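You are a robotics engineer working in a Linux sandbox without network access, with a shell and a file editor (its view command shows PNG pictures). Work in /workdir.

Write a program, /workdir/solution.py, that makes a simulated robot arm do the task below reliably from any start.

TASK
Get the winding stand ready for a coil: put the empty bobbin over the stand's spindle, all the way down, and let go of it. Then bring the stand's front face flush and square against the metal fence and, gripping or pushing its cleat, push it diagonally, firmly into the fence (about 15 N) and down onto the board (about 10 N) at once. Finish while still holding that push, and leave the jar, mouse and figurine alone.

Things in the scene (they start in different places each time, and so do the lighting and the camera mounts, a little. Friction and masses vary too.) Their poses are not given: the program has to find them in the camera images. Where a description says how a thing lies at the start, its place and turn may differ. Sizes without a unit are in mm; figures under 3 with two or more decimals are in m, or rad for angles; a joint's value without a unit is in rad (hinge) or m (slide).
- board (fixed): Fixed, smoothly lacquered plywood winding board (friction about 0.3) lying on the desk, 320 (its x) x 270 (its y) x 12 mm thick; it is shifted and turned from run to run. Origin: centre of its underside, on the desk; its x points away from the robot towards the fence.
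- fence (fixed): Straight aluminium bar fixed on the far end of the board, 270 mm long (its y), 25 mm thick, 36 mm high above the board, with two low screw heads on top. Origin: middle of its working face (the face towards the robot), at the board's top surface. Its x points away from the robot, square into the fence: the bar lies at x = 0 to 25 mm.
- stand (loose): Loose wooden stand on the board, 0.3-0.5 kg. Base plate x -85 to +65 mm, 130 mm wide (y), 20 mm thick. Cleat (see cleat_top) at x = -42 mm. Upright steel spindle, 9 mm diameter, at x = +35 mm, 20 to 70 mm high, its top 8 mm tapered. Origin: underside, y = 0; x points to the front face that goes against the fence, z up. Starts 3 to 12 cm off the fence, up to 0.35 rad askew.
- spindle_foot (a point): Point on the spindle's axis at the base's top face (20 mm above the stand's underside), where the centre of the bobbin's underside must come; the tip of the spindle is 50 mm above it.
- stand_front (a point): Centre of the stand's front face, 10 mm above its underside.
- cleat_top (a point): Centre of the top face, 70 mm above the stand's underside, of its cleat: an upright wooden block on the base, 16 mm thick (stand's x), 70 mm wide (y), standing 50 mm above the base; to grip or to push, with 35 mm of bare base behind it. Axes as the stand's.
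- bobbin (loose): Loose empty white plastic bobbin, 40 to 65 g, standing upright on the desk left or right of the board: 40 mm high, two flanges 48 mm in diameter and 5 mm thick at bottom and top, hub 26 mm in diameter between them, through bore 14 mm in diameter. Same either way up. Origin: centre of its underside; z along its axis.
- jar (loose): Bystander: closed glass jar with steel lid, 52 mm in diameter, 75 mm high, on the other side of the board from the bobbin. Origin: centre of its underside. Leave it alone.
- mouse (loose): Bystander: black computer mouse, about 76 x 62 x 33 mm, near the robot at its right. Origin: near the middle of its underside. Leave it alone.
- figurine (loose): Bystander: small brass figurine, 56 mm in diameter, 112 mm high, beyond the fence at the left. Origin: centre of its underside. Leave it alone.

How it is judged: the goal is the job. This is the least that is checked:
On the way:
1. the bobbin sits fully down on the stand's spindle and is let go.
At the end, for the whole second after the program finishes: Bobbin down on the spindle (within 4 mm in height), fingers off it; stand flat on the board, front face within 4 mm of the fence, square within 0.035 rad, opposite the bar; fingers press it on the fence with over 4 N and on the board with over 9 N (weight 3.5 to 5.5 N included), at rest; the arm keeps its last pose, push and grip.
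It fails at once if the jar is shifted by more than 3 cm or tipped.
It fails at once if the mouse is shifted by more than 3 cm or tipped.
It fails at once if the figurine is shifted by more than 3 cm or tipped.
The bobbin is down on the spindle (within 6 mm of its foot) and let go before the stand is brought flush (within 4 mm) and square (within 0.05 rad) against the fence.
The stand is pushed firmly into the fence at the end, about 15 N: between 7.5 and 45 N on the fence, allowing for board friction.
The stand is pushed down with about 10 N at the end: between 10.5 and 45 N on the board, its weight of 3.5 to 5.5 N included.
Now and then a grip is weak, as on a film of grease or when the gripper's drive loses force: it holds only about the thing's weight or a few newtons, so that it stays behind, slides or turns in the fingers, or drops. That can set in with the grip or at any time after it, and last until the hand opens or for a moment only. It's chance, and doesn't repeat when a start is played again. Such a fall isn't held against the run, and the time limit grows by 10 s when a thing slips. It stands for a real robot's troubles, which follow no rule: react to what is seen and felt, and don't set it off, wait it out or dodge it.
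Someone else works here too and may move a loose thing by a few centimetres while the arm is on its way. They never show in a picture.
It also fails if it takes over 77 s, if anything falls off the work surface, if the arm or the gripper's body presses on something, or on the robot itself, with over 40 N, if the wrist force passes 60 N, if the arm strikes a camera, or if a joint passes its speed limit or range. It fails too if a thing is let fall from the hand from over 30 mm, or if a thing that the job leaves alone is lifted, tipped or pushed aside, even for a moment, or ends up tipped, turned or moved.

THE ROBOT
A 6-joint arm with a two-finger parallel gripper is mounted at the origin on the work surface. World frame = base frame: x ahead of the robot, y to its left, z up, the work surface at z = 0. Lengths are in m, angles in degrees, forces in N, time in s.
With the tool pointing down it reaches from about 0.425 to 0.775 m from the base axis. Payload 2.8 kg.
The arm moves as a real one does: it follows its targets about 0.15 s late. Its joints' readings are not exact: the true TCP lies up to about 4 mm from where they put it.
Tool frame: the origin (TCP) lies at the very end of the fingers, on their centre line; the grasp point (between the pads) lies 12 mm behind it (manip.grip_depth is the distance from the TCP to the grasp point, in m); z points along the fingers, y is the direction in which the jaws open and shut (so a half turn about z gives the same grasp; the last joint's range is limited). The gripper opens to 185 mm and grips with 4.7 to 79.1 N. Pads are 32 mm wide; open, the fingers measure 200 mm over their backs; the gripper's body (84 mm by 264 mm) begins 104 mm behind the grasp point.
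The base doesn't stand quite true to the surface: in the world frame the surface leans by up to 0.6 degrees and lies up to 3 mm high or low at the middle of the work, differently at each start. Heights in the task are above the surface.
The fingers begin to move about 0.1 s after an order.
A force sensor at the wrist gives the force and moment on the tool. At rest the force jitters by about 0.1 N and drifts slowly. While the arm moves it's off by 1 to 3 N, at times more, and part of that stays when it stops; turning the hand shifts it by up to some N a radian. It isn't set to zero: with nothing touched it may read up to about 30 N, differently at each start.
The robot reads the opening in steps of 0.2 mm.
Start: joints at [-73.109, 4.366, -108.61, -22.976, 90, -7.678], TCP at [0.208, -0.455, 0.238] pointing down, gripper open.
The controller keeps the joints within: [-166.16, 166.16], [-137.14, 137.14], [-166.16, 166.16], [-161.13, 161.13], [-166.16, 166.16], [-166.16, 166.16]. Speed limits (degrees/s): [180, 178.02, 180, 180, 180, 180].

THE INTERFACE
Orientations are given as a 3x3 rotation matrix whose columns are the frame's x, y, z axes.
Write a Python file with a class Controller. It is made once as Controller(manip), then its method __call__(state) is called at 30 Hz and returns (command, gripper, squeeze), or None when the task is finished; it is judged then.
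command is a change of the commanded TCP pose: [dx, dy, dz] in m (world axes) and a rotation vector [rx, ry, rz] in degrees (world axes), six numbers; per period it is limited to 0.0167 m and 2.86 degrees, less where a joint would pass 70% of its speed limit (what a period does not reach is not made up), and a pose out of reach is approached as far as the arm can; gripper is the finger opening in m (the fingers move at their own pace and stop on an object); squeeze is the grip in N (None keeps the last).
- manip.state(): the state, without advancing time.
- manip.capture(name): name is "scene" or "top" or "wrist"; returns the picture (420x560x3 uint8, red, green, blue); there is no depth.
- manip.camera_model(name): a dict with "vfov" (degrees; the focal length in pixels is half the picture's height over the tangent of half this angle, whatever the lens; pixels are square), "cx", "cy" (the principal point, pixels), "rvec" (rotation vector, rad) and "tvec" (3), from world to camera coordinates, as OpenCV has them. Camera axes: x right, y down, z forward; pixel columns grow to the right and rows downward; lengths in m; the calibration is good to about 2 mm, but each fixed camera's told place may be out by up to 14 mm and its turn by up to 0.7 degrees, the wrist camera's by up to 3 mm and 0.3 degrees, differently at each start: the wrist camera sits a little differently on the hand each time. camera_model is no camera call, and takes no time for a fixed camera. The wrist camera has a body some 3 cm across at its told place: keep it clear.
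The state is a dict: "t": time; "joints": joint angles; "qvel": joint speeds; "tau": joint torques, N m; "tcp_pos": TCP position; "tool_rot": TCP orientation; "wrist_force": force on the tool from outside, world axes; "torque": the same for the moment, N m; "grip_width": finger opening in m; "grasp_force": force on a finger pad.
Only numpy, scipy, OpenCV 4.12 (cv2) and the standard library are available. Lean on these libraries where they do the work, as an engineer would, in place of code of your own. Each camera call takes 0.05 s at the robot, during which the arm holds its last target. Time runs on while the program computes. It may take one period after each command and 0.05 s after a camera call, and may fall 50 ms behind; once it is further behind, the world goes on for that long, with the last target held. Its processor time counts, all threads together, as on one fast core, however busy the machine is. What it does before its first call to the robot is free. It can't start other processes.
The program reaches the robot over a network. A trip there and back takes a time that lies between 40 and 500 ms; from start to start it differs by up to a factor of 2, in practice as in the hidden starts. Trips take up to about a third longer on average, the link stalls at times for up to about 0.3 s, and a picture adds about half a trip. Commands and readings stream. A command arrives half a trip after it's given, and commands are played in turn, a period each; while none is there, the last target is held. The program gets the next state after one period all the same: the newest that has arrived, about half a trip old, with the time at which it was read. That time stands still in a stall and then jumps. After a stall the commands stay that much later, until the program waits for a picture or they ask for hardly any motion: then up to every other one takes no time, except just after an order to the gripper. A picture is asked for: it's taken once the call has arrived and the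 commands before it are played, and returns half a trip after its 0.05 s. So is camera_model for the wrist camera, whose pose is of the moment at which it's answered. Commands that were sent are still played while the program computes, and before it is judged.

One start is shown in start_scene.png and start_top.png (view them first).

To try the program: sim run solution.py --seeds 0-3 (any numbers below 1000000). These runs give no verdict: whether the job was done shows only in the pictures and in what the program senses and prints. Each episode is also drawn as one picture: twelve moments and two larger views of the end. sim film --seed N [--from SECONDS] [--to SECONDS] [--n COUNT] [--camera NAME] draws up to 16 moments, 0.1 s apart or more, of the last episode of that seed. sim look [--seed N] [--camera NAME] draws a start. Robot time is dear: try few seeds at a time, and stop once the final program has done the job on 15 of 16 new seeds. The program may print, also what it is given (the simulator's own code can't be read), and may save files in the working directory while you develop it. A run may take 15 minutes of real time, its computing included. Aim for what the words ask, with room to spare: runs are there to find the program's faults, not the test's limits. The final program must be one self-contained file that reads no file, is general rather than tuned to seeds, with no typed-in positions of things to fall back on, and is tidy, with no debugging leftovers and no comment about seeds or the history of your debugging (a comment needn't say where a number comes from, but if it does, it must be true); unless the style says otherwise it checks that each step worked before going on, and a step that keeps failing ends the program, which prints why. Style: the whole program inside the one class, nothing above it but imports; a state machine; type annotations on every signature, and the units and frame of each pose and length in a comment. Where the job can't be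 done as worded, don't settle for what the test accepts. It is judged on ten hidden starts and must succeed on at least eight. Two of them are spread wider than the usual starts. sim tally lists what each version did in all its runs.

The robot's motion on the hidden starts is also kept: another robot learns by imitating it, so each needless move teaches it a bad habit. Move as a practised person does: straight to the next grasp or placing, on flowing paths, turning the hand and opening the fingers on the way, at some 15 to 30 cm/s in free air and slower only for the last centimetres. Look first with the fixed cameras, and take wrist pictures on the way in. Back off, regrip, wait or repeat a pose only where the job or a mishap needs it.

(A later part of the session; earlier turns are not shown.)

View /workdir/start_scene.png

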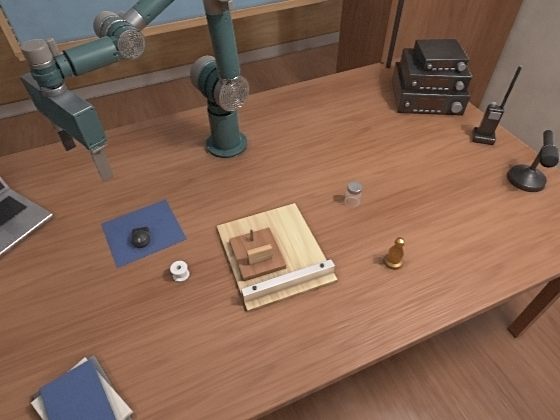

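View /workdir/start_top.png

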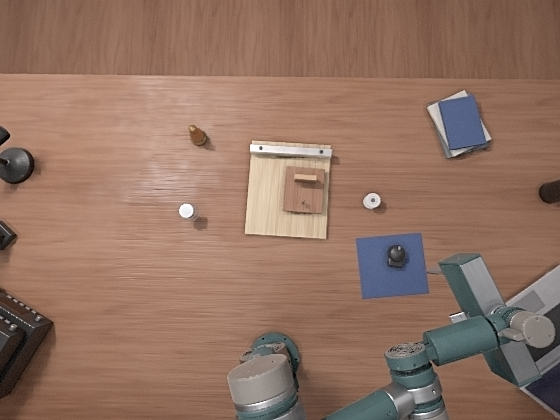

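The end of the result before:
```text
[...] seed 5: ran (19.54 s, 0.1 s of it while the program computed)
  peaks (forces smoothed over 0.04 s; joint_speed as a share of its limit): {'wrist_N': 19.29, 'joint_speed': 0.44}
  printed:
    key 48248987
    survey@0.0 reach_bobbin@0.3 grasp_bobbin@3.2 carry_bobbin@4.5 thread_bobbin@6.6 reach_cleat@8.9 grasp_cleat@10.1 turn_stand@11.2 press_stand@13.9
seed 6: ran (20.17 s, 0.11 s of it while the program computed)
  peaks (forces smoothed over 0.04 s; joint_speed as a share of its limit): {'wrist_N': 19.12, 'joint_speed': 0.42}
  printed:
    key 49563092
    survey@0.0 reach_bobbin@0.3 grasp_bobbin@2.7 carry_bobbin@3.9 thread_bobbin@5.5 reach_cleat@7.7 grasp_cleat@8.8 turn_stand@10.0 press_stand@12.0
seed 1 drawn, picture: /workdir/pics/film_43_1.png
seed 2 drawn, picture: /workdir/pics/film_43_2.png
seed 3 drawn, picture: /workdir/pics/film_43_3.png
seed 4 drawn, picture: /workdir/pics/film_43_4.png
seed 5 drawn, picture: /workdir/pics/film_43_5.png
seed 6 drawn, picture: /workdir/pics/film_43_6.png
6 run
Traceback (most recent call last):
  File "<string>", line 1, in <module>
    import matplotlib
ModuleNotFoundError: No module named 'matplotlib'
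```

```bash
cd /workdir; cat > dev/press.py <<'E'
from ld import load
import sys,numpy as np,cv2
ims=[]
for key in sys.argv[1:]:
    L,P,F=load(key); im=np.full((300,800,3),255,'u1'); t0=None
    f=[x for x in F if len(x[4])==2][-1][2]; a=f[:3,0]
    X=lambda t:int((t-t0)*60); Y=lambda v:int(240-v*5)
    for v in (0,10,15,20,30,40): cv2.line(im,(0,Y(v)),(800,Y(v)),(210,210,210)); cv2.putText(im,str(v),(770,Y(v)),0,.4,(0,0,0))
    S=[]
    for x in L:
        if x[0]=='state':
            if x[2]=='press_stand' and t0 is None: t0=x[1]
        elif t0 is not None:
            st=x[1];Fo=st['wrist_force']-x[3]; S.append((st['t'],-Fo@a,Fo[2],x[2][:3]@a*1e3,x[2][2]*1e3,st['tcp_pos']@a*1e3,st['tcp_pos'][2]*1e3))
    if not S: continue
    S=np.array(S); S[:,[3,5]]+=30-S[-1,5]; S[:,[4,6]]+=-5-S[-1,6]
    for s in range(14): cv2.line(im,(s*60,290),(s*60,300),(0,0,0))
    for k,col in ((1,(0,0,255)),(2,(255,0,0)),(3,(0,160,255)),(4,(255,200,0)),(5,(0,80,120)),(6,(100,100,0))):
        cv2.polylines(im,[np.array([(X(r[0]),Y(r[k])) for r in S])],False,col,2 if k<3 else 1)
    cv2.putText(im,key,(5,15),0,.5,(0,0,0)); ims.append(im)
if len(ims)%2: ims.append(ims[0]*0)
cv2.imwrite('/workdir/z1.png',np.vstack([np.hstack(ims[i:i+2]) for i in range(0,len(ims),2)]))
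E
K="48453394 50284833 47406160 48987198 48248987 49563092"; python3 dev/press.py $K; python3 dev/show.py $K
```

View /workdir/z1.png

```text
48453394 1 reach_bobbin 3 share 0.98 [495.5 432.6  -2.3] yaw 0.00 tilt [ 0. -0.] d [-0.9  3.  -2.3] lag [0.6 0.4 3.6]
48453394 2 carry_bobbin 3 share 0.68 [453.5  19.4  98.7] yaw 0.04 tilt [0.9 2.5] d [-1.4  2.3 -6.6] lag [0.3 0.2 1.4]
48453394 2 carry_bobbin 1 share 1.00 [492.4  15.7   6.3] yaw -152.73 tilt [0. 0.] d [-1.5  1.2 -5.7] lag [0.3 0.2 1.4]
48453394 2 carry_bobbin 2 share 0.62 [647.1  61.5   6.4] yaw 14.79 tilt [ 0. -0.] d [  6.  -17.2   0. ] lag [0.3 0.2 1.4]
48453394 3 reach_cleat 1 share 0.97 [494.6  16.3   9. ] yaw -152.19 tilt [0. 0.] d [ 1.1 -2.8  2.6] lag [-1.4 -1.9  0.3]
48453394 3 reach_cleat 2 share 0.43 [650.3  62.1   9. ] yaw 14.55 tilt [0. 0.] d [ 3.2  0.6 -0. ] lag [-1.4 -1.9  0.3]
48453394 3 reach_cleat 3 share 0.98 [463.9  -1.5  26.7] yaw -152.19 tilt [0. 0.] d [ 0.2 -1.4 -2.3] lag [-1.4 -1.9  0.3]
48453394 4 turn_stand 1 share 0.99 [570.9  38.8  16.8] yaw 14.72 tilt [-0.  0.] d [ 1.9 -1.2  0.1] lag [-1.4  1.1  0.2]
48453394 4 turn_stand 2 share 0.61 [650.   57.9   9. ] yaw 14.23 tilt [0. 0.] d [-0.3 -4.1 -0. ] lag [-1.4  1.1  0.2]
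48453394 5 press_stand 1 share 0.95 [587.4  40.5   8.1] yaw 14.32 tilt [-0.  0.] d [ 2.1 -1.  -0.7] lag [-1.8 -1.2 -2.7]
48453394 5 press_stand 2 share 0.42 [648.6  57.6   8.1] yaw 13.71 tilt [0. 0.] d [-1.4 -0.3 -0. ] lag [-1.8 -1.2 -2.7]
50284833 1 reach_bobbin 3 share 0.99 [ 593.6 -334.8   -6.6] yaw -0.00 tilt [ 0. -0.] d [ 2.2  1.8 -6.7] lag [ 1.  -1.7  3.7]
50284833 2 carry_bobbin 3 share 0.54 [583.6 100.3 107.1] yaw -0.04 tilt [-1.4  2.4] d [-0.4 -0.2  2. ] lag [ 0.1 -2.2  1.1]
50284833 2 carry_bobbin 1 share 0.99 [534.  115.8   7.8] yaw -22.41 tilt [0. 0.] d [ 1.3 -0.6 -4.2] lag [ 0.1 -2.2  1.1]
50284833 2 carry_bobbin 2 share 0.45 [661.2  45.6   7.8] yaw -12.94 tilt [ 0. -0.] d [-17.3   1.7   0. ] lag [ 0.1 -2.2  1.1]
50284833 3 reach_cleat 1 share 1.00 [533.9 114.7   6.3] yaw -22.53 tilt [0. 0.] d [-0.3  1.7 -1.4] lag [ 0.9 -0.7  0.8]
50284833 3 reach_cleat 2 share 0.66 [658.9  43.6   6.3] yaw -13.38 tilt [ 0. -0.] d [-2.3 -2.  -0. ] lag [ 0.9 -0.7  0.8]
50284833 3 reach_cleat 3 share 0.97 [567.5 102.9  26.8] yaw -22.53 tilt [-0.  0.] d [1.3 1.6 0.5] lag [ 0.9 -0.7  0.8]
50284833 4 turn_stand 1 share 1.00 [584.2  91.8  15.3] yaw -13.50 tilt [0. 0.] d [1.8 2.6 0.9] lag [-1.3 -0.2  0.6]
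50284833 4 turn_stand 2 share 0.59 [663.   42.7   7.1] yaw -12.99 tilt [ 0. -0.] d [ 4.1 -1.  -0. ] lag [-1.3 -0.2  0.6]
50284833 5 press_stand 1 share 0.87 [605.5  87.8   9.5] yaw -13.20 tilt [-0. -0.] d [3.5 2.  2.6] lag [0.2 0.1 1.6]
50284833 5 press_stand 2 share 0.68 [660.4  43.2   9.5] yaw -12.41 tilt [ 0. -0.] d [-2.7  0.6 -0. ] lag [0.2 0.1 1.6]
47406160 1 reach_bobbin 3 share 1.00 [396.2 371.5  -3.9] yaw -0.00 tilt [ 0. -0.] d [-4.1  3.9 -4. ] lag [0.8 0.2 3.1]
47406160 2 carry_bobbin 3 share 0.91 [541.4  39.  105.6] yaw 0.06 tilt [ 3.8 -1.4] d [ 0.3 -0.3  1.1] lag [-0.9  0.7  0.5]
47406160 2 carry_bobbin 1 share 0.94 [545.7  12.2   8.7] yaw 102.08 tilt [-0. -0.] d [-0.9 -0.5 -3.3] lag [-0.9  0.7  0.5]
47406160 2 carry_bobbin 2 share 0.89 [677.7  28.8   8.7] yaw 2.49 tilt [0. 0.] d [-3.1  6.   0. ] lag [-0.9  0.7  0.5]
47406160 3 reach_cleat 1 share 0.98 [546.1  12.5   8.4] yaw 102.01 tilt [-0. -0.] d [ 1.9 -0.7 -0.4] lag [-1.1  1.  -0.1]
47406160 3 reach_cleat 2 share 0.79 [678.2  29.2   8.4] yaw 2.39 tilt [ 0. -0.] d [0.5 0.4 0. ] lag [-1.1  1.  -0.1]
47406160 3 reach_cleat 3 share 0.98 [539.9  46.1  27.3] yaw 102.01 tilt [-0. -0.] d [ 1.1 -0.7 -1.1] lag [-1.1  1.  -0.1]
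47406160 4 turn_stand 1 share 0.93 [596.7   4.1  18.1] yaw 1.97 tilt [ 0. -0.] d [ 1.3 -0.6  1.5] lag [-0.9 -1.6  0.4]
47406160 4 turn_stand 2 share 0.91 [676.3  31.1   9.9] yaw 2.53 tilt [0. 0.] d [-1.9  1.9  0. ] lag [-0.9 -1.6  0.4]
47406160 5 press_stand 1 share 0.81 [612.    6.1  11.1] yaw 2.37 tilt [ 0. -0.] d [-1.1  2.7  1. ] lag [-0.1 -0.6 -1.3]
47406160 5 press_stand 2 share 0.71 [674.8  31.   11.1] yaw 2.60 tilt [0. 0.] d [-1.6 -0.1 -0. ] lag [-0.1 -0.6 -1.3]
48987198 1 reach_bobbin 3 share 1.00 [583.2 328.9  -4.7] yaw 0.00 tilt [0. 0.] d [-2.1 -3.6 -4.8] lag [ 1.1 -0.3  3. ]
48987198 2 carry_bobbin 3 share 0.68 [459.3 -67.8 109. ] yaw 0.02 tilt [1.  2.2] d [-0.2  1.3  3.5] lag [0.4 0.1 1.4]
48987198 2 carry_bobbin 1 share 0.99 [496.5 -91.    6.6] yaw 151.54 tilt [0. 0.] d [ 0.4 -3.6 -5.4] lag [0.4 0.1 1.4]
48987198 2 carry_bobbin 2 share 0.70 [663.4 -93.8   6.6] yaw -13.86 tilt [ 0. -0.] d [ 6.2 -2.1  0. ] lag [0.4 0.1 1.4]
48987198 3 reach_cleat 1 share 0.99 [498.2 -91.7   8.5] yaw 151.74 tilt [0. 0.] d [0.1 1.6 1.9] lag [-1.5  0.2  0.4]
48987198 3 reach_cleat 2 share 0.40 [669.7 -94.3   8.5] yaw -13.32 tilt [ 0. -0.] d [ 6.3 -0.5  0. ] lag [-1.5  0.2  0.4]
48987198 3 reach_cleat 3 share 0.99 [468.  -77.2  27.6] yaw 151.74 tilt [0. 0.] d [ 0.7 -2.1 -0.8] lag [-1.5  0.2  0.4]
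48987198 4 turn_stand 1 share 0.99 [ 582.5 -106.3   18. ] yaw -13.12 tilt [-0. -0.] d [2.  2.3 1.4] lag [-1.2 -1.5  0.4]
48987198 4 turn_stand 2 share 0.72 [667.4 -92.7   9.9] yaw -13.32 tilt [0. 0.] d [-2.3  1.6 -0. ] lag [-1.2 -1.5  0.4]
48987198 5 press_stand 1 share 0.99 [ 599.  -109.9   20.4] yaw -13.48 tilt [-0.  0.] d [-2.9  2.2 10. ] lag [-0.4 -0.4  0.7]
48987198 5 press_stand 2 share 0.66 [660.3 -90.1  20.4] yaw -13.24 tilt [0. 0.] d [-7.1  2.6 -0. ] lag [-0.4 -0.4  0.7]
48987198 6 regrip_cleat 1 share 0.98 [ 598.7 -109.8   20.2] yaw -13.40 tilt [0. 0.] d [-0.9  2.8 -0.2] lag [0.4 0.  0.1]
48987198 6 regrip_cleat 2 share 0.67 [660.  -90.2  20.2] yaw -13.29 tilt [0. 0.] d [-0.2 -0.1 -0. ] lag [0.4 0.  0.1]
48987198 7 turn_stand 1 share 0.99 [ 574.  -102.2   18.2] yaw -13.27 tilt [0. 0.] d [  1.4   2.8 -11.7] lag [ 0.5 -1.6  1. ]
48987198 7 turn_stand 2 share 0.71 [666.8 -93.4   8.7] yaw -13.32 tilt [0. 0.] d [ 6.8 -3.2 -0. ] lag [ 0.5 -1.6  1. ]
48987198 8 press_stand 1 share 0.76 [ 612.2 -109.7   -6.6] yaw -13.41 tilt [0. 0.] d [  6.6   1.5 -15.3] lag [-1.2 -0.2 -2.3]
48987198 8 press_stand 2 share 0.57 [675.4 -97.2  -6.6] yaw -13.23 tilt [0. 0.] d [ 8.6 -3.7 -0. ] lag [-1.2 -0.2 -2.3]
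48987198 9 regrip_cleat 1 share 0.70 [ 595.2 -105.7   -5.6] yaw -13.33 tilt [-0.  0.] d [0.6 2.4 1. ] lag [ 1.7 -0.5  1.3]
48987198 9 regrip_cleat 2 share 0.51 [675.5 -97.1  -5.6] yaw -13.28 tilt [0. 0.] d [0.1 0.  0. ] lag [ 1.7 -0.5  1.3]
48248987 1 reach_bobbin 3 share 1.00 [ 434.3 -242.3   -6.4] yaw 0.00 tilt [0. 0.] d [-2.  -2.7 -6.5] lag [ 0.7 -1.3  2.5]
48248987 2 carry_bobbin 3 share 0.85 [491.9  22.5  98.9] yaw -0.03 tilt [ 2.  -1.2] d [-0.1 -1.6 -5.4] lag [-0.9 -1.1  0.4]
48248987 2 carry_bobbin 1 share 0.99 [523.7   6.3   4.7] yaw 146.55 tilt [-0. -0.] d [ 1.4 -2.1 -7.3] lag [-0.9 -1.1  0.4]
48248987 2 carry_bobbin 2 share 0.66 [670.2 -44.1   4.7] yaw -7.17 tilt [0. 0.] d [5.3 1.2 0. ] lag [-0.9 -1.1  0.4]
48248987 3 reach_cleat 1 share 1.00 [525.1   6.4   5.8] yaw 146.53 tilt [-0. -0.] d [3.1 0.5 1. ] lag [-1.4  1.3  0.4]
48248987 3 reach_cleat 2 share 0.66 [669.8 -44.    5.8] yaw -7.21 tilt [0. 0.] d [-0.3  0.1 -0. ] lag [-1.4  1.3  0.4]
48248987 3 reach_cleat 3 share 0.97 [497.6  25.2  25.6] yaw 146.53 tilt [ 0. -0.] d [ 1.7 -0.5 -0.2] lag [-1.4  1.3  0.4]
48248987 4 turn_stand 1 share 0.98 [590.6  -8.6  14.7] yaw -7.38 tilt [0. 0.] d [0.7 2.1 0.6] lag [-0.8 -1.6  0.5]
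48248987 4 turn_stand 2 share 0.64 [665.  -43.4   6.4] yaw -6.70 tilt [0. 0.] d [-4.9  0.6 -0. ] lag [-0.8 -1.6  0.5]
48248987 5 press_stand 1 share 0.93 [603.5  -8.7   7.5] yaw -6.95 tilt [ 0. -0.] d [-0.9  2.9  1.1] lag [ 0.3 -0.5  1.4]
48248987 5 press_stand 2 share 0.58 [663.2 -43.2   7.6] yaw -6.25 tilt [ 0. -0.] d [-1.8  0.2  0. ] lag [ 0.3 -0.5  1.4]
49563092 1 reach_bobbin 3 share 0.98 [ 440.3 -221.1   -0.8] yaw -0.00 tilt [0. 0.] d [-1.   0.6 -1. ] lag [ 1.  -0.5  2.8]
49563092 2 carry_bobbin 3 share 0.83 [ 465.8 -103.5  100.2] yaw -0.07 tilt [-0.9  1.4] d [-1.6 -1.5 -4.8] lag [-0.1 -1.1  1. ]
49563092 2 carry_bobbin 1 share 1.00 [471.  -63.4  12.5] yaw -98.16 tilt [ 0. -0.] d [0.3 0.1 0.5] lag [-0.1 -1.1  1. ]
49563092 2 carry_bobbin 2 share 0.96 [654.5 -46.8  12.5] yaw -4.48 tilt [ 0. -0.] d [-2.6  0.8  0. ] lag [-0.1 -1.1  1. ]
49563092 3 reach_cleat 1 share 0.97 [471.  -63.8  12.4] yaw -97.84 tilt [ 0. -0.] d [-1.1  1.  -0.1] lag [ 0.3 -1.1  1.1]
49563092 3 reach_cleat 2 share 0.89 [653.2 -46.3  12.4] yaw -4.03 tilt [ 0. -0.] d [-1.3  0.4  0. ] lag [ 0.3 -1.1  1.1]
49563092 3 reach_cleat 3 share 0.99 [ 467.6 -100.5   30.8] yaw -97.84 tilt [0. 0.] d [ 1.4 -2.1 -1.6] lag [ 0.3 -1.1  1.1]
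49563092 4 turn_stand 1 share 0.95 [572.  -59.6  21.6] yaw -3.85 tilt [0. 0.] d [ 1.2 -0.9  1. ] lag [-0.9  1.2  0.4]
49563092 4 turn_stand 2 share 0.62 [658.1 -46.7  13.3] yaw -3.92 tilt [ 0. -0.] d [ 4.9 -0.3  0. ] lag [-0.9  1.2  0.4]
49563092 5 press_stand 1 share 0.83 [591.7 -62.5  12.1] yaw -3.90 tilt [0. 0.] d [ 1.8 -1.1 -0.6] lag [-0.7 -0.6  0.5]
49563092 5 press_stand 2 share 0.69 [657.7 -46.6  12.1] yaw -4.22 tilt [ 0. -0.] d [-0.4  0.  -0. ] lag [-0.7 -0.6  0.5]
```

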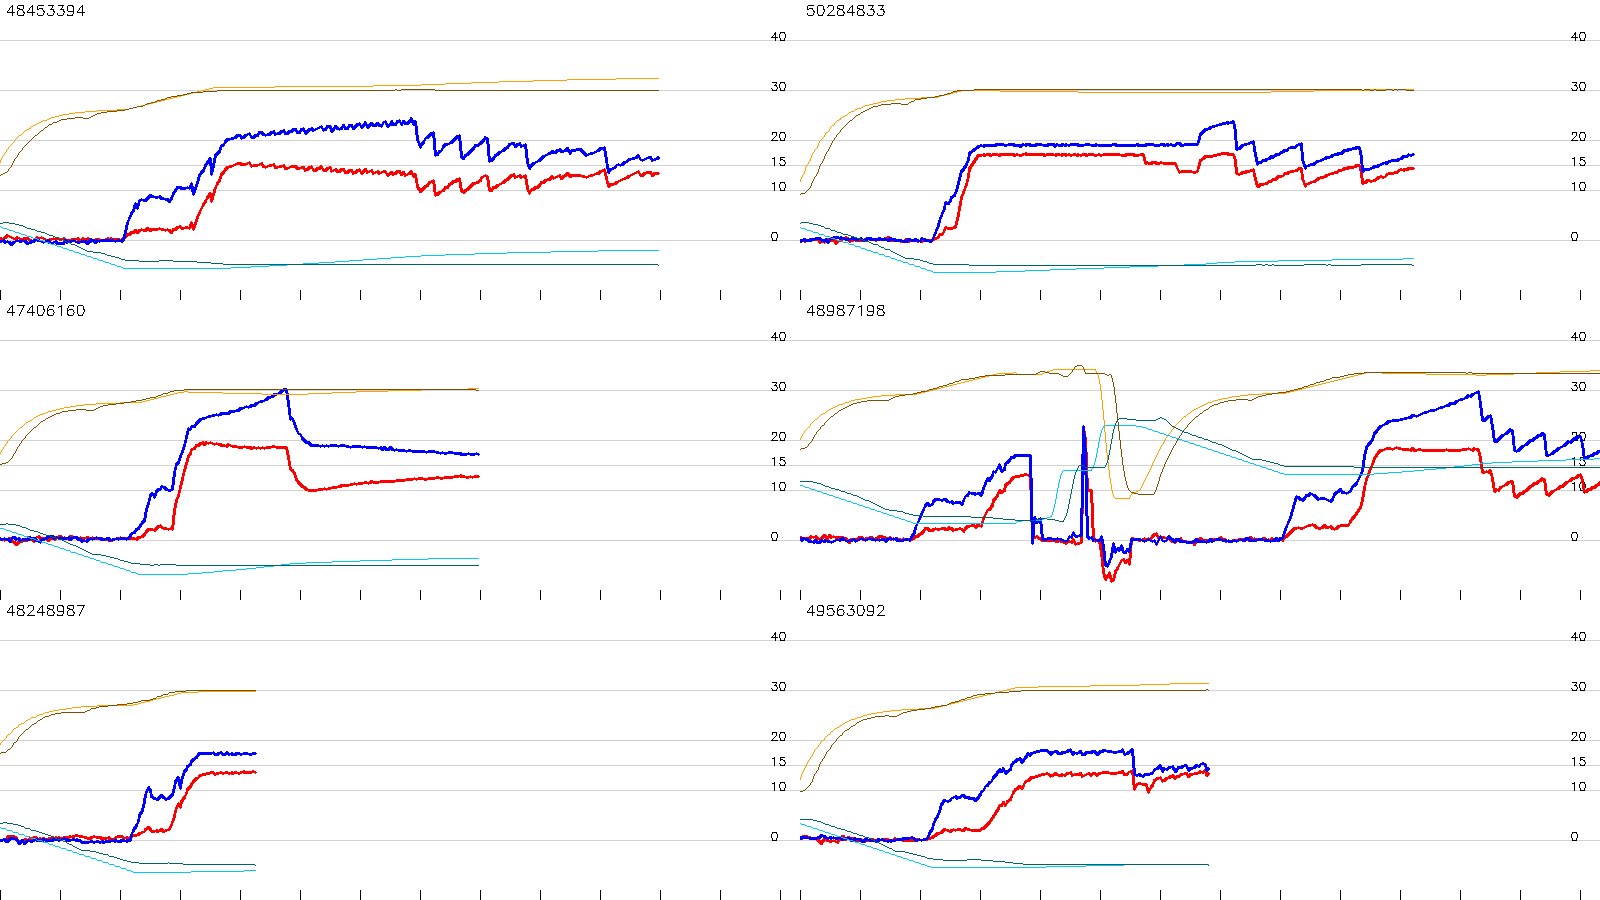

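View /workdir/z.png

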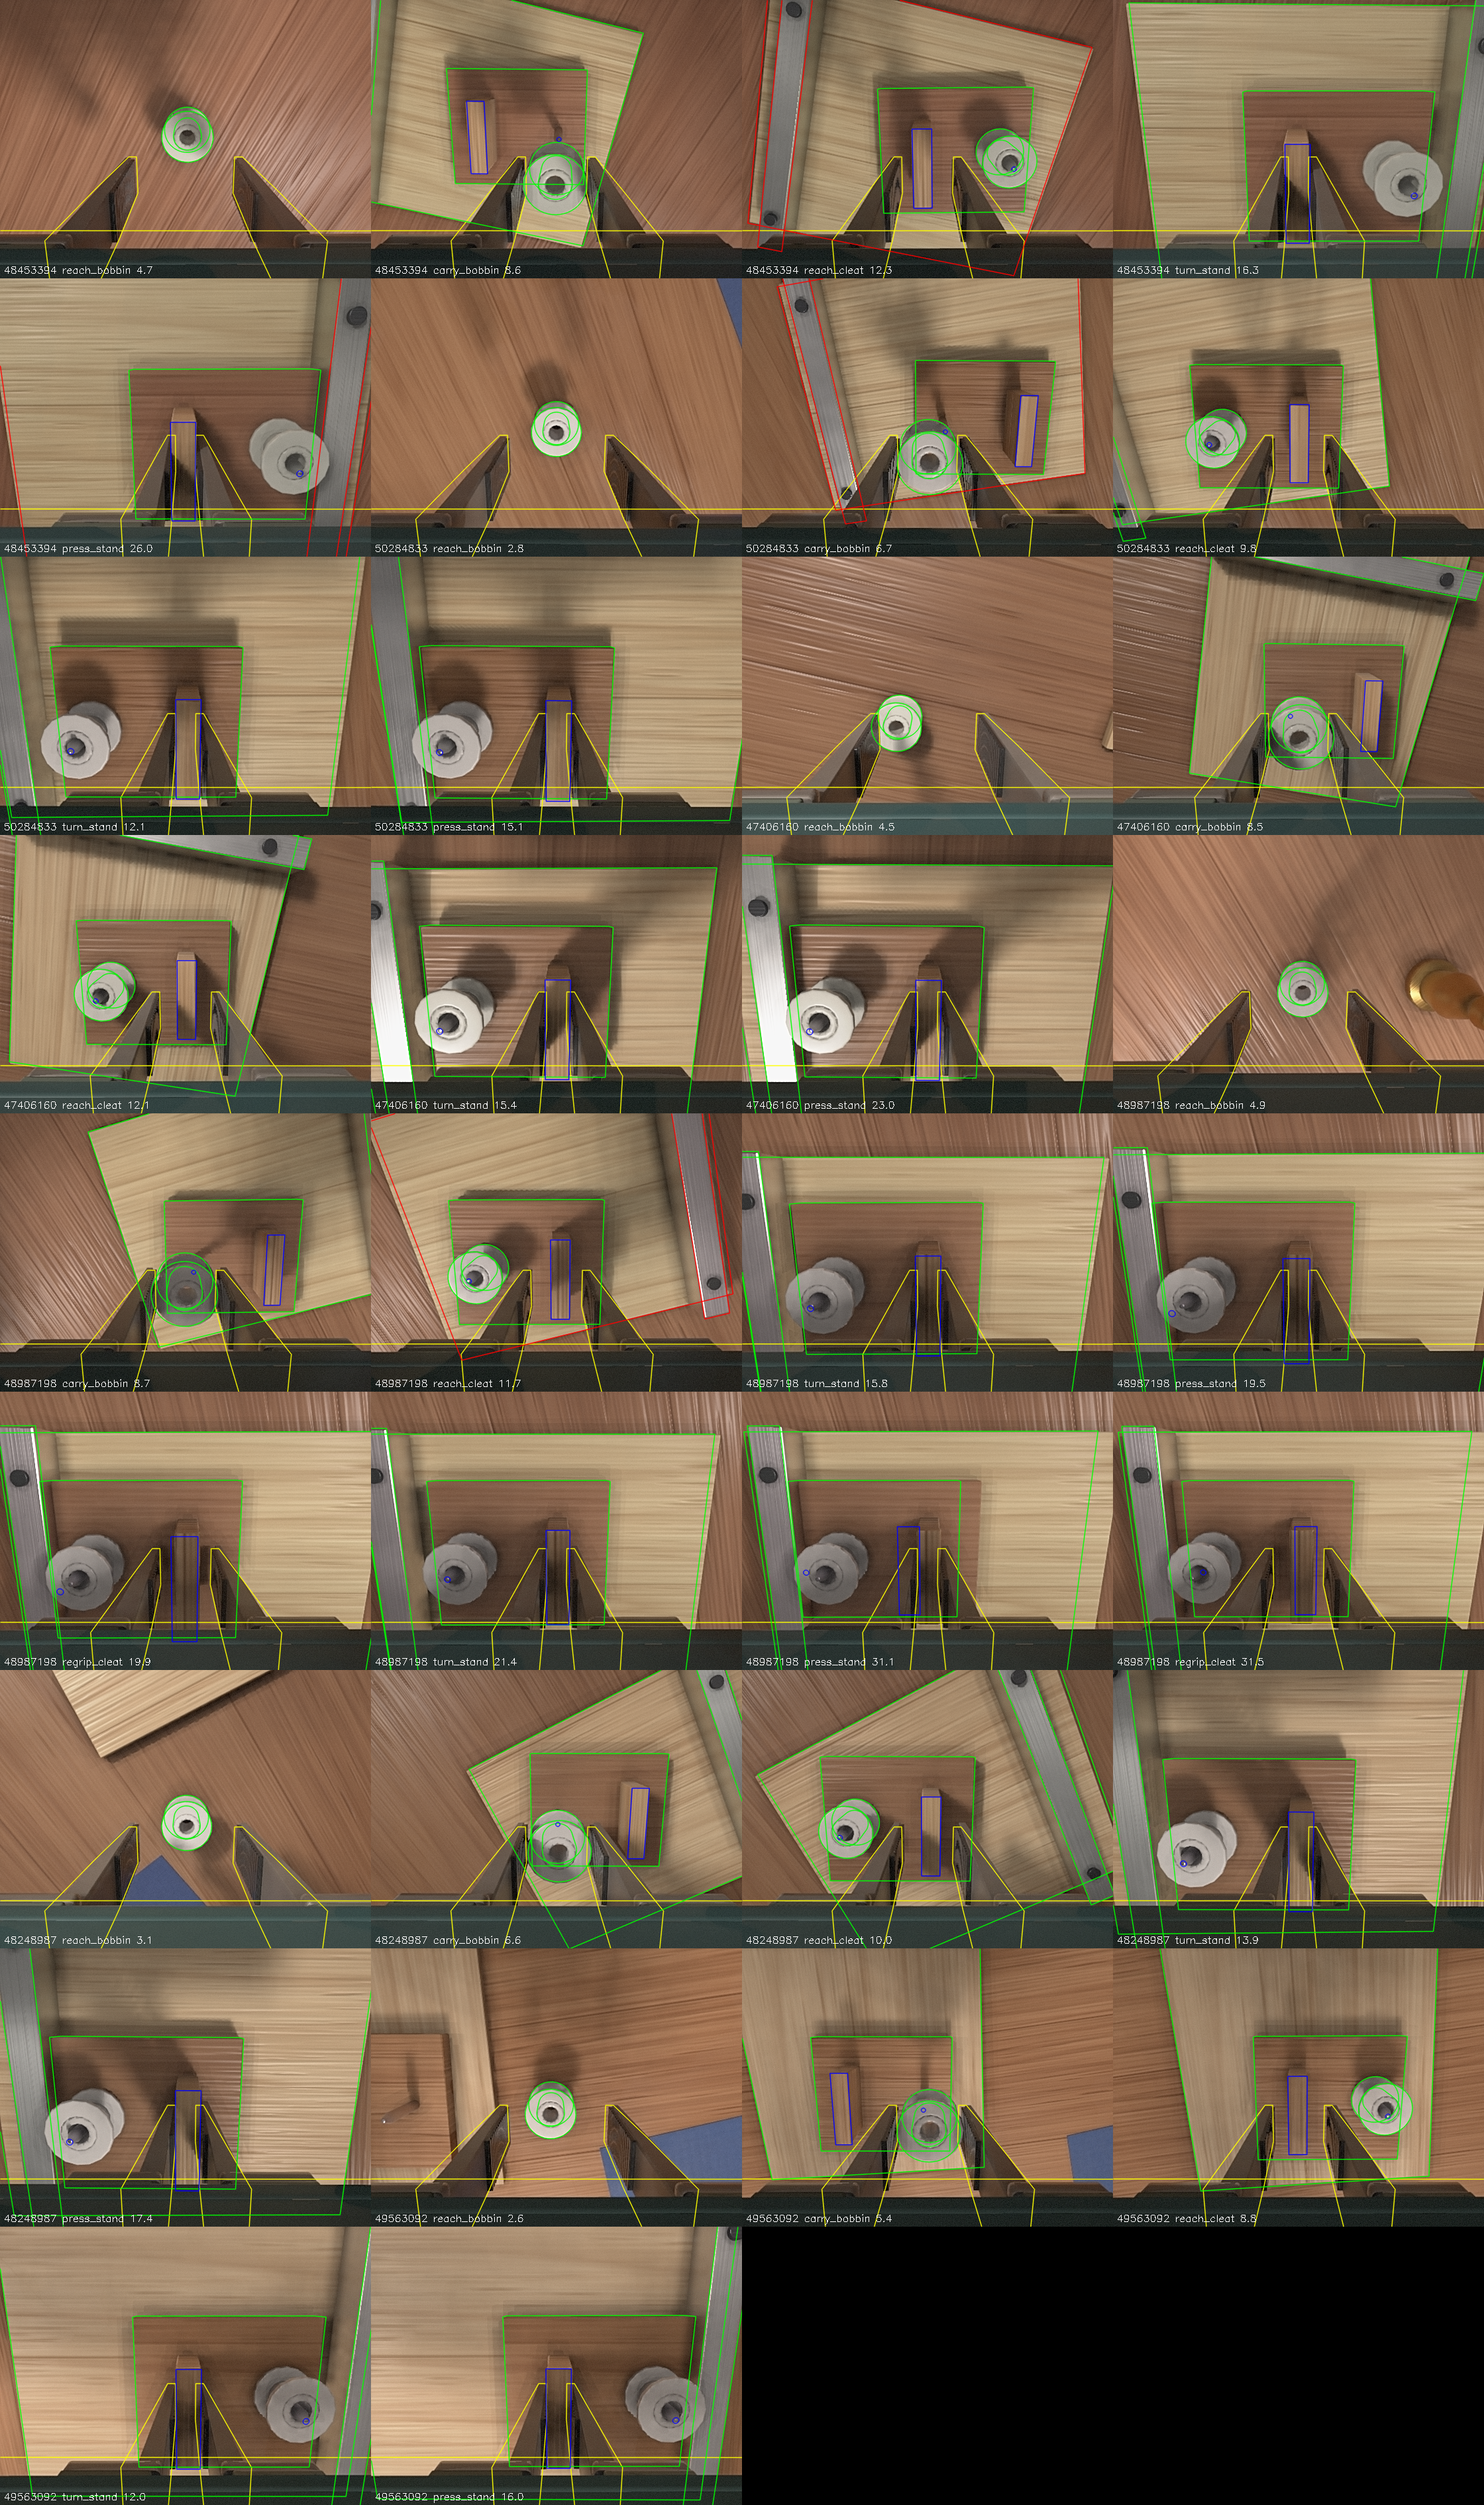

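```bash
cd /workdir/dev; cat > t2.py <<'E'
from ld import load
import numpy as np,sys,cv2,glob
sys.path.insert(0,'..')
from solution import Controller
c=Controller(None); np.set_printoptions(precision=2,suppress=True,linewidth=200)
ims=[]
for f in sorted(glob.glob('logs/*')):
    key=f[5:13]; L,P,F=load(key)
    for j,g,pose,sh,parts in F:
        p=P[j]
        if not p['hand']: continue
        v=c.make_view(p['im'],p['lens'],p['cam'],p['hand'])
        if len(parts)==2 and p['state']=='reach_cleat':
            # straightness and offsets of the long edges
            st=[x for x in F if x[0]==j and len(x[4])==1][0][2]
            hid=c.cover(v,[c.apply(st,c.base),c.apply(st,c.cleat)],8)
            for nm,part,img,l in(('board',parts[0],v.pale,.008),('bar',parts[1],v.grey,.04)):
                pts,n=c.outline(v.matrix@pose,[part]);px=c.project(v.matrix@pose,pts);s,_=c.find_edges(img,hid,px,n,6,l)
                for ax,val in((0,part[:,0].min()),(0,part[:,0].max()),(1,-.135),(1,.135)):
                    m=(abs(pts[:,ax]-val)<1e-6)&np.isfinite(s)
                    if m.sum()>25:
                        u=px[m]@np.array([n[m][0,1],-n[m][0,0]]);u=(u-u.mean())/150;k=np.polyfit(u,s[m],2)
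                        print(key,nm,ax,'%.3f'%val,m.sum(),'dist %.0f'%((px[m]-[280,216])@n[m][0]).mean(),'quad,lin,off',k,'sd %.2f'%np.std(s[m]-np.polyval(k,u)))
        if len(parts)==3 and p['state']=='carry_bobbin':
            row=[]
            for img,l in((v.white,15),(v.grey,.04),(v.white/250+v.grey,.06)):
                q,s=c.fit(v,g,[(c.spool,img,l,v.hidden)],(0.005,0.005,0.005,0.1,0.1,1e-5),(12,5,2,2))
                T=np.eye(4);T[:3,:3]=p['now']['tool_rot'];T[:3,3]=p['now']['tcp_pos'];h=np.linalg.inv(T)@q
                print('   ',key,'%.2f'%s,h[:3,3]*1e3,np.degrees(h[:2,2]))
                im=cv2.resize(p['im'][195:345,215:350,::-1],None,fx=2,fy=2,interpolation=cv2.INTER_CUBIC)
                for a in c.project(v.matrix@q,c.outline(v.matrix@q,c.spool)[0]): cv2.circle(im,tuple(np.round((a-[215,195]+.5)*2-.5).astype(int).tolist()),0,(0,255,0))
                row.append(im)
            ims.append(np.vstack(row))
cv2.imwrite('../z.png',np.hstack(ims[:7]))
E
python3 t2.py
```

View /workdir/z.png

```text
    46848217 0.83 [-1.33 -0.15 22.22] [-2.    0.37]
    46848217 1.03 [-0.98 -0.03 20.77] [-1.72  0.06]
    46848217 0.99 [-1.29 -0.02 22.44] [-2.59  0.12]
46848217 board 0 -0.278 27 dist 196 quad,lin,off [0.68 0.28 0.04] sd 0.26
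46848217 board 0 0.042 39 dist 256 quad,lin,off [-0.18  0.02  1.56] sd 0.36
46848217 board 1 -0.135 55 dist 148 quad,lin,off [ 0.45 -0.2  -0.21] sd 0.42
46848217 bar 0 0.000 79 dist -216 quad,lin,off [-0.36  0.12 -0.09] sd 0.15
46848217 bar 0 0.025 68 dist 259 quad,lin,off [-0.07  0.06 -1.72] sd 0.15
    47406160 0.91 [ 0.22  0.41 19.92] [3.31 2.21]
    47406160 0.99 [ 0.64  0.45 19.34] [2.61 2.32]
    47406160 1.00 [ 0.41  0.44 19.46] [3.18 2.12]
47406160 board 1 -0.135 31 dist 114 quad,lin,off [ 0.36 -0.    1.4 ] sd 0.67
47406160 board 1 0.135 43 dist 262 quad,lin,off [-0.1  -0.59  0.7 ] sd 0.18
47406160 bar 0 0.000 55 dist -194 quad,lin,off [ 0.51 -0.49 -0.15] sd 0.26
    48248987 0.85 [-1.06  0.82 26.45] [0.06 2.26]
    48248987 0.92 [-0.33  0.98 24.25] [0.41 2.04]
    48248987 0.89 [-1.    0.94 26.89] [-0.73  1.87]
48248987 board 0 0.065 31 dist 260 quad,lin,off [ 0.07 -0.43 -3.45] sd 0.21
48248987 board 1 0.135 42 dist 172 quad,lin,off [-0.   -0.08  0.03] sd 0.12
48248987 bar 0 0.000 80 dist -179 quad,lin,off [ 0.78 -0.04 -1.47] sd 0.18
48248987 bar 0 0.025 78 dist 221 quad,lin,off [ 0.11 -0.14 -0.82] sd 0.24
    48453394 0.68 [-3.12  0.14 27.55] [-1.83 -1.97]
    48453394 0.86 [-3.3  -0.86 27.59] [-1.54 -0.19]
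    48453394 0.79 [-3.63 -0.87 28.41] [-1.76 -0.03]
48453394 board 0 -0.263 33 dist 187 quad,lin,off [0.07 0.73 3.01] sd 0.18
48453394 board 0 0.057 42 dist 260 quad,lin,off [-0.18  0.62 -2.3 ] sd 0.17
48453394 board 1 -0.135 37 dist 200 quad,lin,off [-0.22  0.21  0.03] sd 0.29
48453394 bar 0 0.000 74 dist -199 quad,lin,off [-0.32 -0.12 -1.48] sd 0.13
48453394 bar 0 0.025 74 dist 240 quad,lin,off [-0.6  -0.05 -0.06] sd 0.31
    48987198 0.68 [ 1.33 -0.78 17.46] [ 2.43 -0.15]
    48987198 0.87 [-2.44  1.08 28.77] [-0.19 -0.15]
    48987198 0.85 [-3.02  1.04 29.16] [ 0.98 -0.02]
48987198 bar 0 0.000 65 dist -205 quad,lin,off [-0.02 -0.14  0.13] sd 0.12
48987198 bar 0 0.025 64 dist 247 quad,lin,off [-2.84  0.44  2.51] sd 1.25
    49563092 0.83 [-1.77  1.7  26.03] [-1.15 -1.26]
    49563092 0.94 [-1.15  1.59 23.32] [ 0.78 -0.02]
    49563092 0.85 [-1.53  1.66 25.29] [-0.61 -0.8 ]
49563092 board 1 -0.135 42 dist 201 quad,lin,off [ 0.05 -0.86  0.29] sd 0.16
49563092 board 1 0.135 42 dist 171 quad,lin,off [0.09 1.23 0.45] sd 0.16
    49863496 0.72 [ 1.85  0.44 19.49] [-6.85  2.5 ]
    49863496 0.85 [ 1.64  2.17 16.05] [-2.34 -1.02]
    49863496 0.81 [ 1.82  2.25 16.58] [-3.23 -1.28]
49863496 board 1 -0.135 41 dist 161 quad,lin,off [ 0.18 -0.8   0.02] sd 0.17
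49863496 board 1 0.135 43 dist 212 quad,lin,off [-0.09  0.61  0.06] sd 0.12
    50284833 0.54 [-0.02  0.27 18.95] [-1.65  2.18]
    50284833 0.84 [-3.1   1.99 26.91] [ 0.28 -0.82]
    50284833 0.63 [-2.72  2.38 27.02] [-5.76 -5.18]
50284833 board 0 -0.272 39 dist 128 quad,lin,off [ 0.04 -0.05 -0.01] sd 0.21
```

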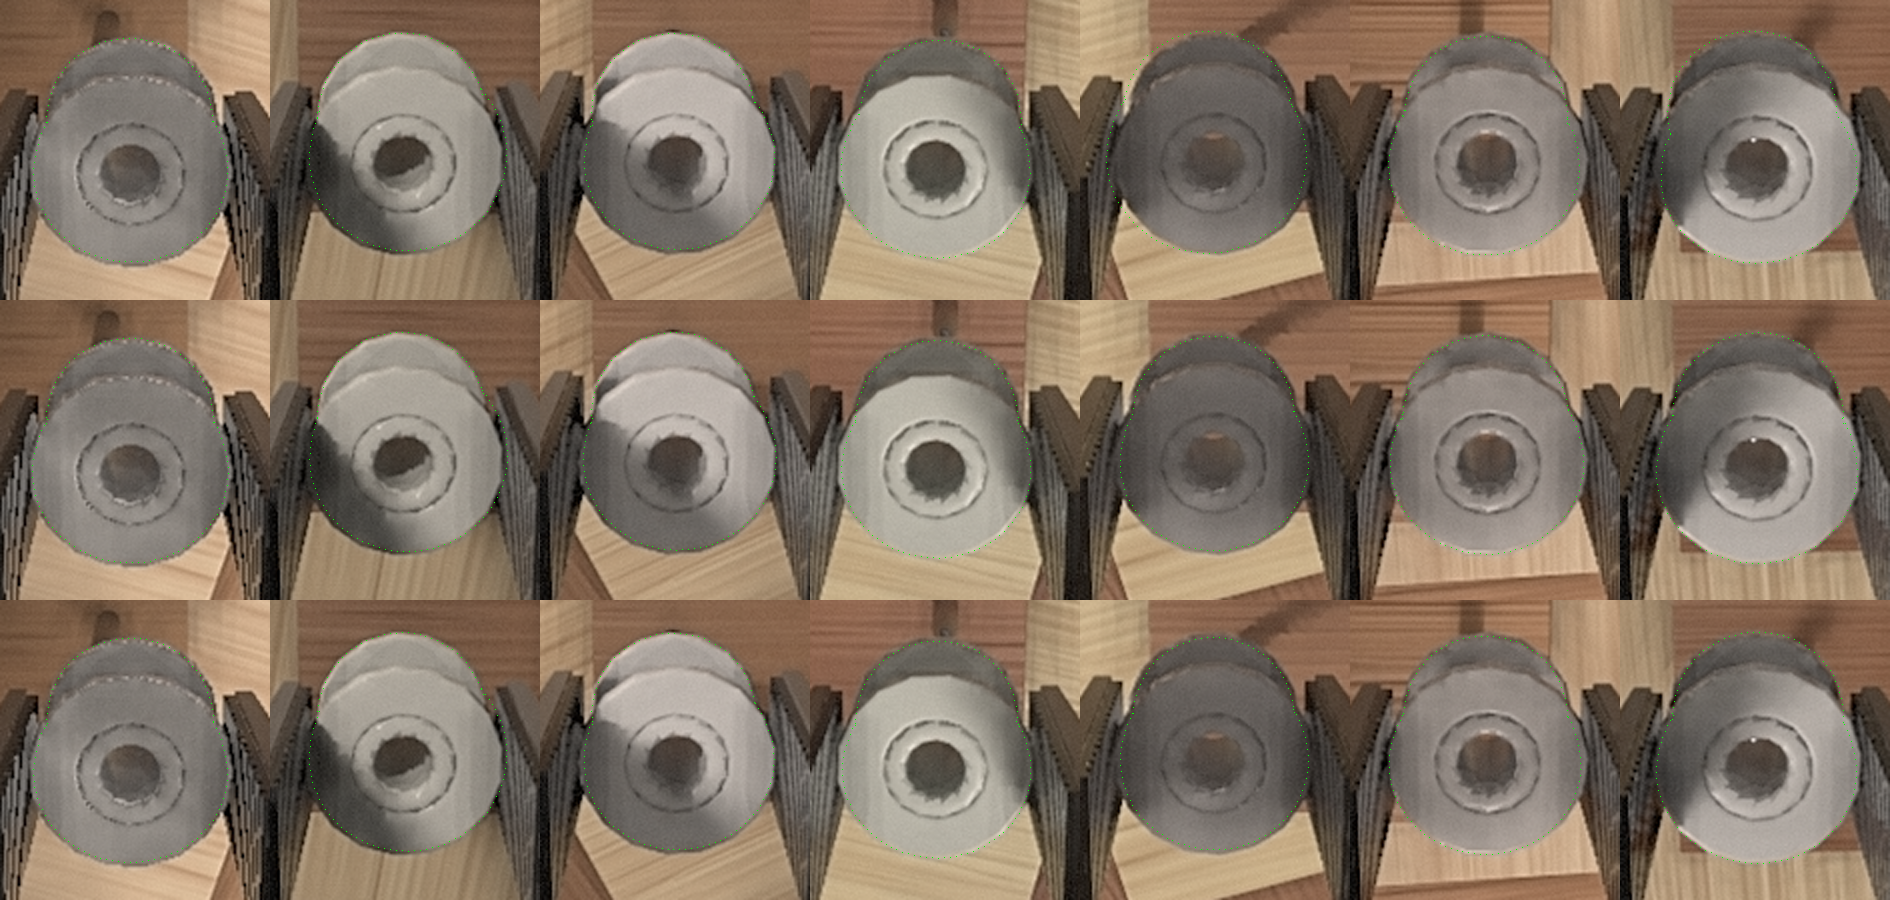

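```bash
cd /workdir/dev; cat > t3.py <<'E'
from ld import load
import numpy as np,sys,cv2,glob
sys.path.insert(0,'..')
from solution import Controller
c=Controller(None); np.set_printoptions(precision=1,suppress=True,linewidth=200)
for key in sys.argv[1:] or [f[5:13] for f in sorted(glob.glob('logs/*'))]:
    L,P,F=load(key); S={};cur=None
    for x in L:
        if x[0]=='state': cur=x[2]; S[cur]=[]
        else: S[cur].append(x)
    if 'reach_cleat' not in S or 'thread_bobbin' not in S: continue
    th=S['thread_bobbin']; f=np.array([x[1]['wrist_force']-x[3] for x in th]); z=np.array([x[1]['tcp_pos'][2] for x in th])*1e3
    sz=[x[2][2,3]*1e3 for x in F if len(x[4])==1 and P[x[0]]['hand']][:2]
    o=[]
    for j,g,pose,sh,parts in F:
        p=P[j]
        if len(parts)==3 and p['hand']:
            v=c.make_view(p['im'],p['lens'],p['cam'],p['hand'])
            t=.1 if p['state']=='carry_bobbin' else 1e-5
            o.append([c.fit(v,g,[(c.spool,img,l,v.hidden)],(0.005,0.005,0.005,t,t,1e-5),(12,5,2,2))[0][2,3]*1e3 for img,l in((v.white,15),(v.grey,.04))])
            if t==.1: o[-1]=[p['now']['tcp_pos'][2]*1e3-a for a in o[-1]]
    gz=S['grasp_bobbin'][-1][1]['tcp_pos'][2]*1e3
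    lat=[np.linalg.norm((x[2][:2]-x[1]['tcp_pos'][:2]))*1e3 for x in th if x[1]['tcp_pos'][2]*1e3<z.min()+52][0]
    print(key,'Fz max %.1f (last 10mm %.1f) lat %.1f'%(f[:,2].max(),f[z<z.min()+10,2].max(),np.linalg.norm(f[:,:2],axis=1).max()),'laterr@entry %.1f'%lat,'standz',np.array(sz),'true held %.1f'%(z.min()-np.mean(sz)-20),'held w/g',np.array(o[1]),'prior w/g',gz-np.array(o[0]),'seat w/g',np.array(o[2])-sz[1]-20)
E
python3 t3.py
```

```text
46848217 Fz max 1.7 (last 10mm 0.9) lat 1.9 laterr@entry 1.2 standz [2.7 4.9] true held 20.7 held w/g [22.2 20.8] prior w/g [16.5 13.6] seat w/g [-1.9  0.6]
47406160 Fz max 9.9 (last 10mm 9.9) lat 2.1 laterr@entry 0.6 standz [8.7 8.4] true held 15.1 held w/g [19.9 19.3] prior w/g [21.4 18. ] seat w/g [-1.1  1.9]
48248987 Fz max 16.7 (last 10mm 16.7) lat 4.6 laterr@entry 0.6 standz [4.7 5.8] true held 21.5 held w/g [26.4 24.2] prior w/g [21.6 18.1] seat w/g [-0.2  2.6]
48453394 Fz max 19.0 (last 10mm 19.0) lat 5.1 laterr@entry 1.0 standz [6.3 9. ] true held 21.9 held w/g [27.6 27.6] prior w/g [21.1 18.7] seat w/g [-2.2  0.1]
48987198 Fz max 23.6 (last 10mm 23.6) lat 8.4 laterr@entry 0.5 standz [6.6 8.5] true held 20.3 held w/g [17.5 28.8] prior w/g [21.4 18.8] seat w/g [-0.9  1.2]
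49563092 Fz max 1.5 (last 10mm 0.6) lat 1.3 laterr@entry 0.4 standz [12.5 12.4] true held 20.9 held w/g [26.  23.3] prior w/g [21.3 18.6] seat w/g [-1.6  0.6]
49863496 Fz max 8.4 (last 10mm 8.4) lat 1.9 laterr@entry 0.5 standz [8.1 9.5] true held 14.0 held w/g [19.5 16.1] prior w/g [16.2 13.1] seat w/g [-1.6  0.9]
50284833 Fz max 9.5 (last 10mm 9.5) lat 3.1 laterr@entry 1.0 standz [7.8 6.3] true held 23.2 held w/g [19.  26.9] prior w/g [21.5 17.8] seat w/g [0.4 3. ]
```

```bash
cd /workdir/dev; cat > t4.py <<'E'
from ld import load
import numpy as np,sys,cv2,glob
sys.path.insert(0,'..')
from solution import Controller
c=Controller(None); np.set_printoptions(precision=1,suppress=True,linewidth=200)
for key in [f[5:13] for f in sorted(glob.glob('logs/*'))]:
    L,P,F=load(key)
    for j,g,pose,sh,parts in F:
        p=P[j]
        if len(parts)==3 and p['state']=='carry_bobbin':
            v=c.make_view(p['im'],p['lens'],p['cam'],p['hand'])
            T=np.eye(4);T[:3,:3]=p['now']['tool_rot'];T[:3,3]=p['now']['tcp_pos']
            g=c.frame(g[:3,3],c.heading(T));o=[]
            for sp in((.005,.005,.005,.05,.05,1e-5),(.005,.005,.005,.03,.003,1e-5),(.005,.005,.001,.03,.003,1e-5)):
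                q,s=c.fit(v,g,[(c.spool,v.grey,.04,v.hidden)],sp,(12,5,2,2));h=np.linalg.inv(T)@q
                o+=[round(s,2),h[:3,3]*1e3,np.degrees(h[:2,2])]
            print(key,*o)
E
python3 t4.py
```

```text
46848217 1.02 [-1.   0.  20.9] [-1.8 -0. ] 0.99 [-0.8 -0.1 19. ] [-0.1  0.1] 0.99 [-1.  -0.  19.5] [-0.2  0. ]
47406160 1.0 [ 0.7  0.5 19. ] [2.9 2.2] 0.93 [ 0.2  0.4 22.8] [-0.   2.4] 0.94 [ 0.3  0.4 22.6] [0.  2.4]
48248987 0.93 [-0.5  1.  25.6] [-0.6  1.8] 0.92 [-0.4  1.  24.9] [-0.1  1.8] 0.89 [-0.2  1.  24.2] [0.1 2. ]
48453394 0.85 [-3.3 -0.9 27.6] [-1.5 -0.2] 0.87 [-3.2 -0.9 26.1] [-0.  -0.3] 0.89 [-2.8 -0.8 25. ] [ 0.1 -0.4]
48987198 0.91 [-2.5  1.  28.6] [ 0.1 -0.1] 0.9 [-2.5  1.1 28.7] [ 0.  -0.1] 0.89 [-1.6  1.1 26.6] [ 0.1 -0.1]
49563092 0.96 [-1.2  1.6 23.6] [ 0.6 -0.1] 0.95 [-1.2  1.6 24.1] [ 0.  -0.2] 0.95 [-1.   1.6 23.6] [ 0.1 -0.2]
49863496 0.82 [ 1.6  2.  16.1] [-2.4 -0.8] 0.86 [ 1.9  2.1 13.6] [-0.1 -0.8] 0.76 [ 0.7  1.7 16.2] [-0.3 -0. ]
50284833 0.81 [-3.   1.9 25.7] [ 1.1 -0.4] 0.88 [-3.3  2.  27.5] [ 0. -1.] 0.69 [-2.   2.  21.8] [0.  2.1]
```

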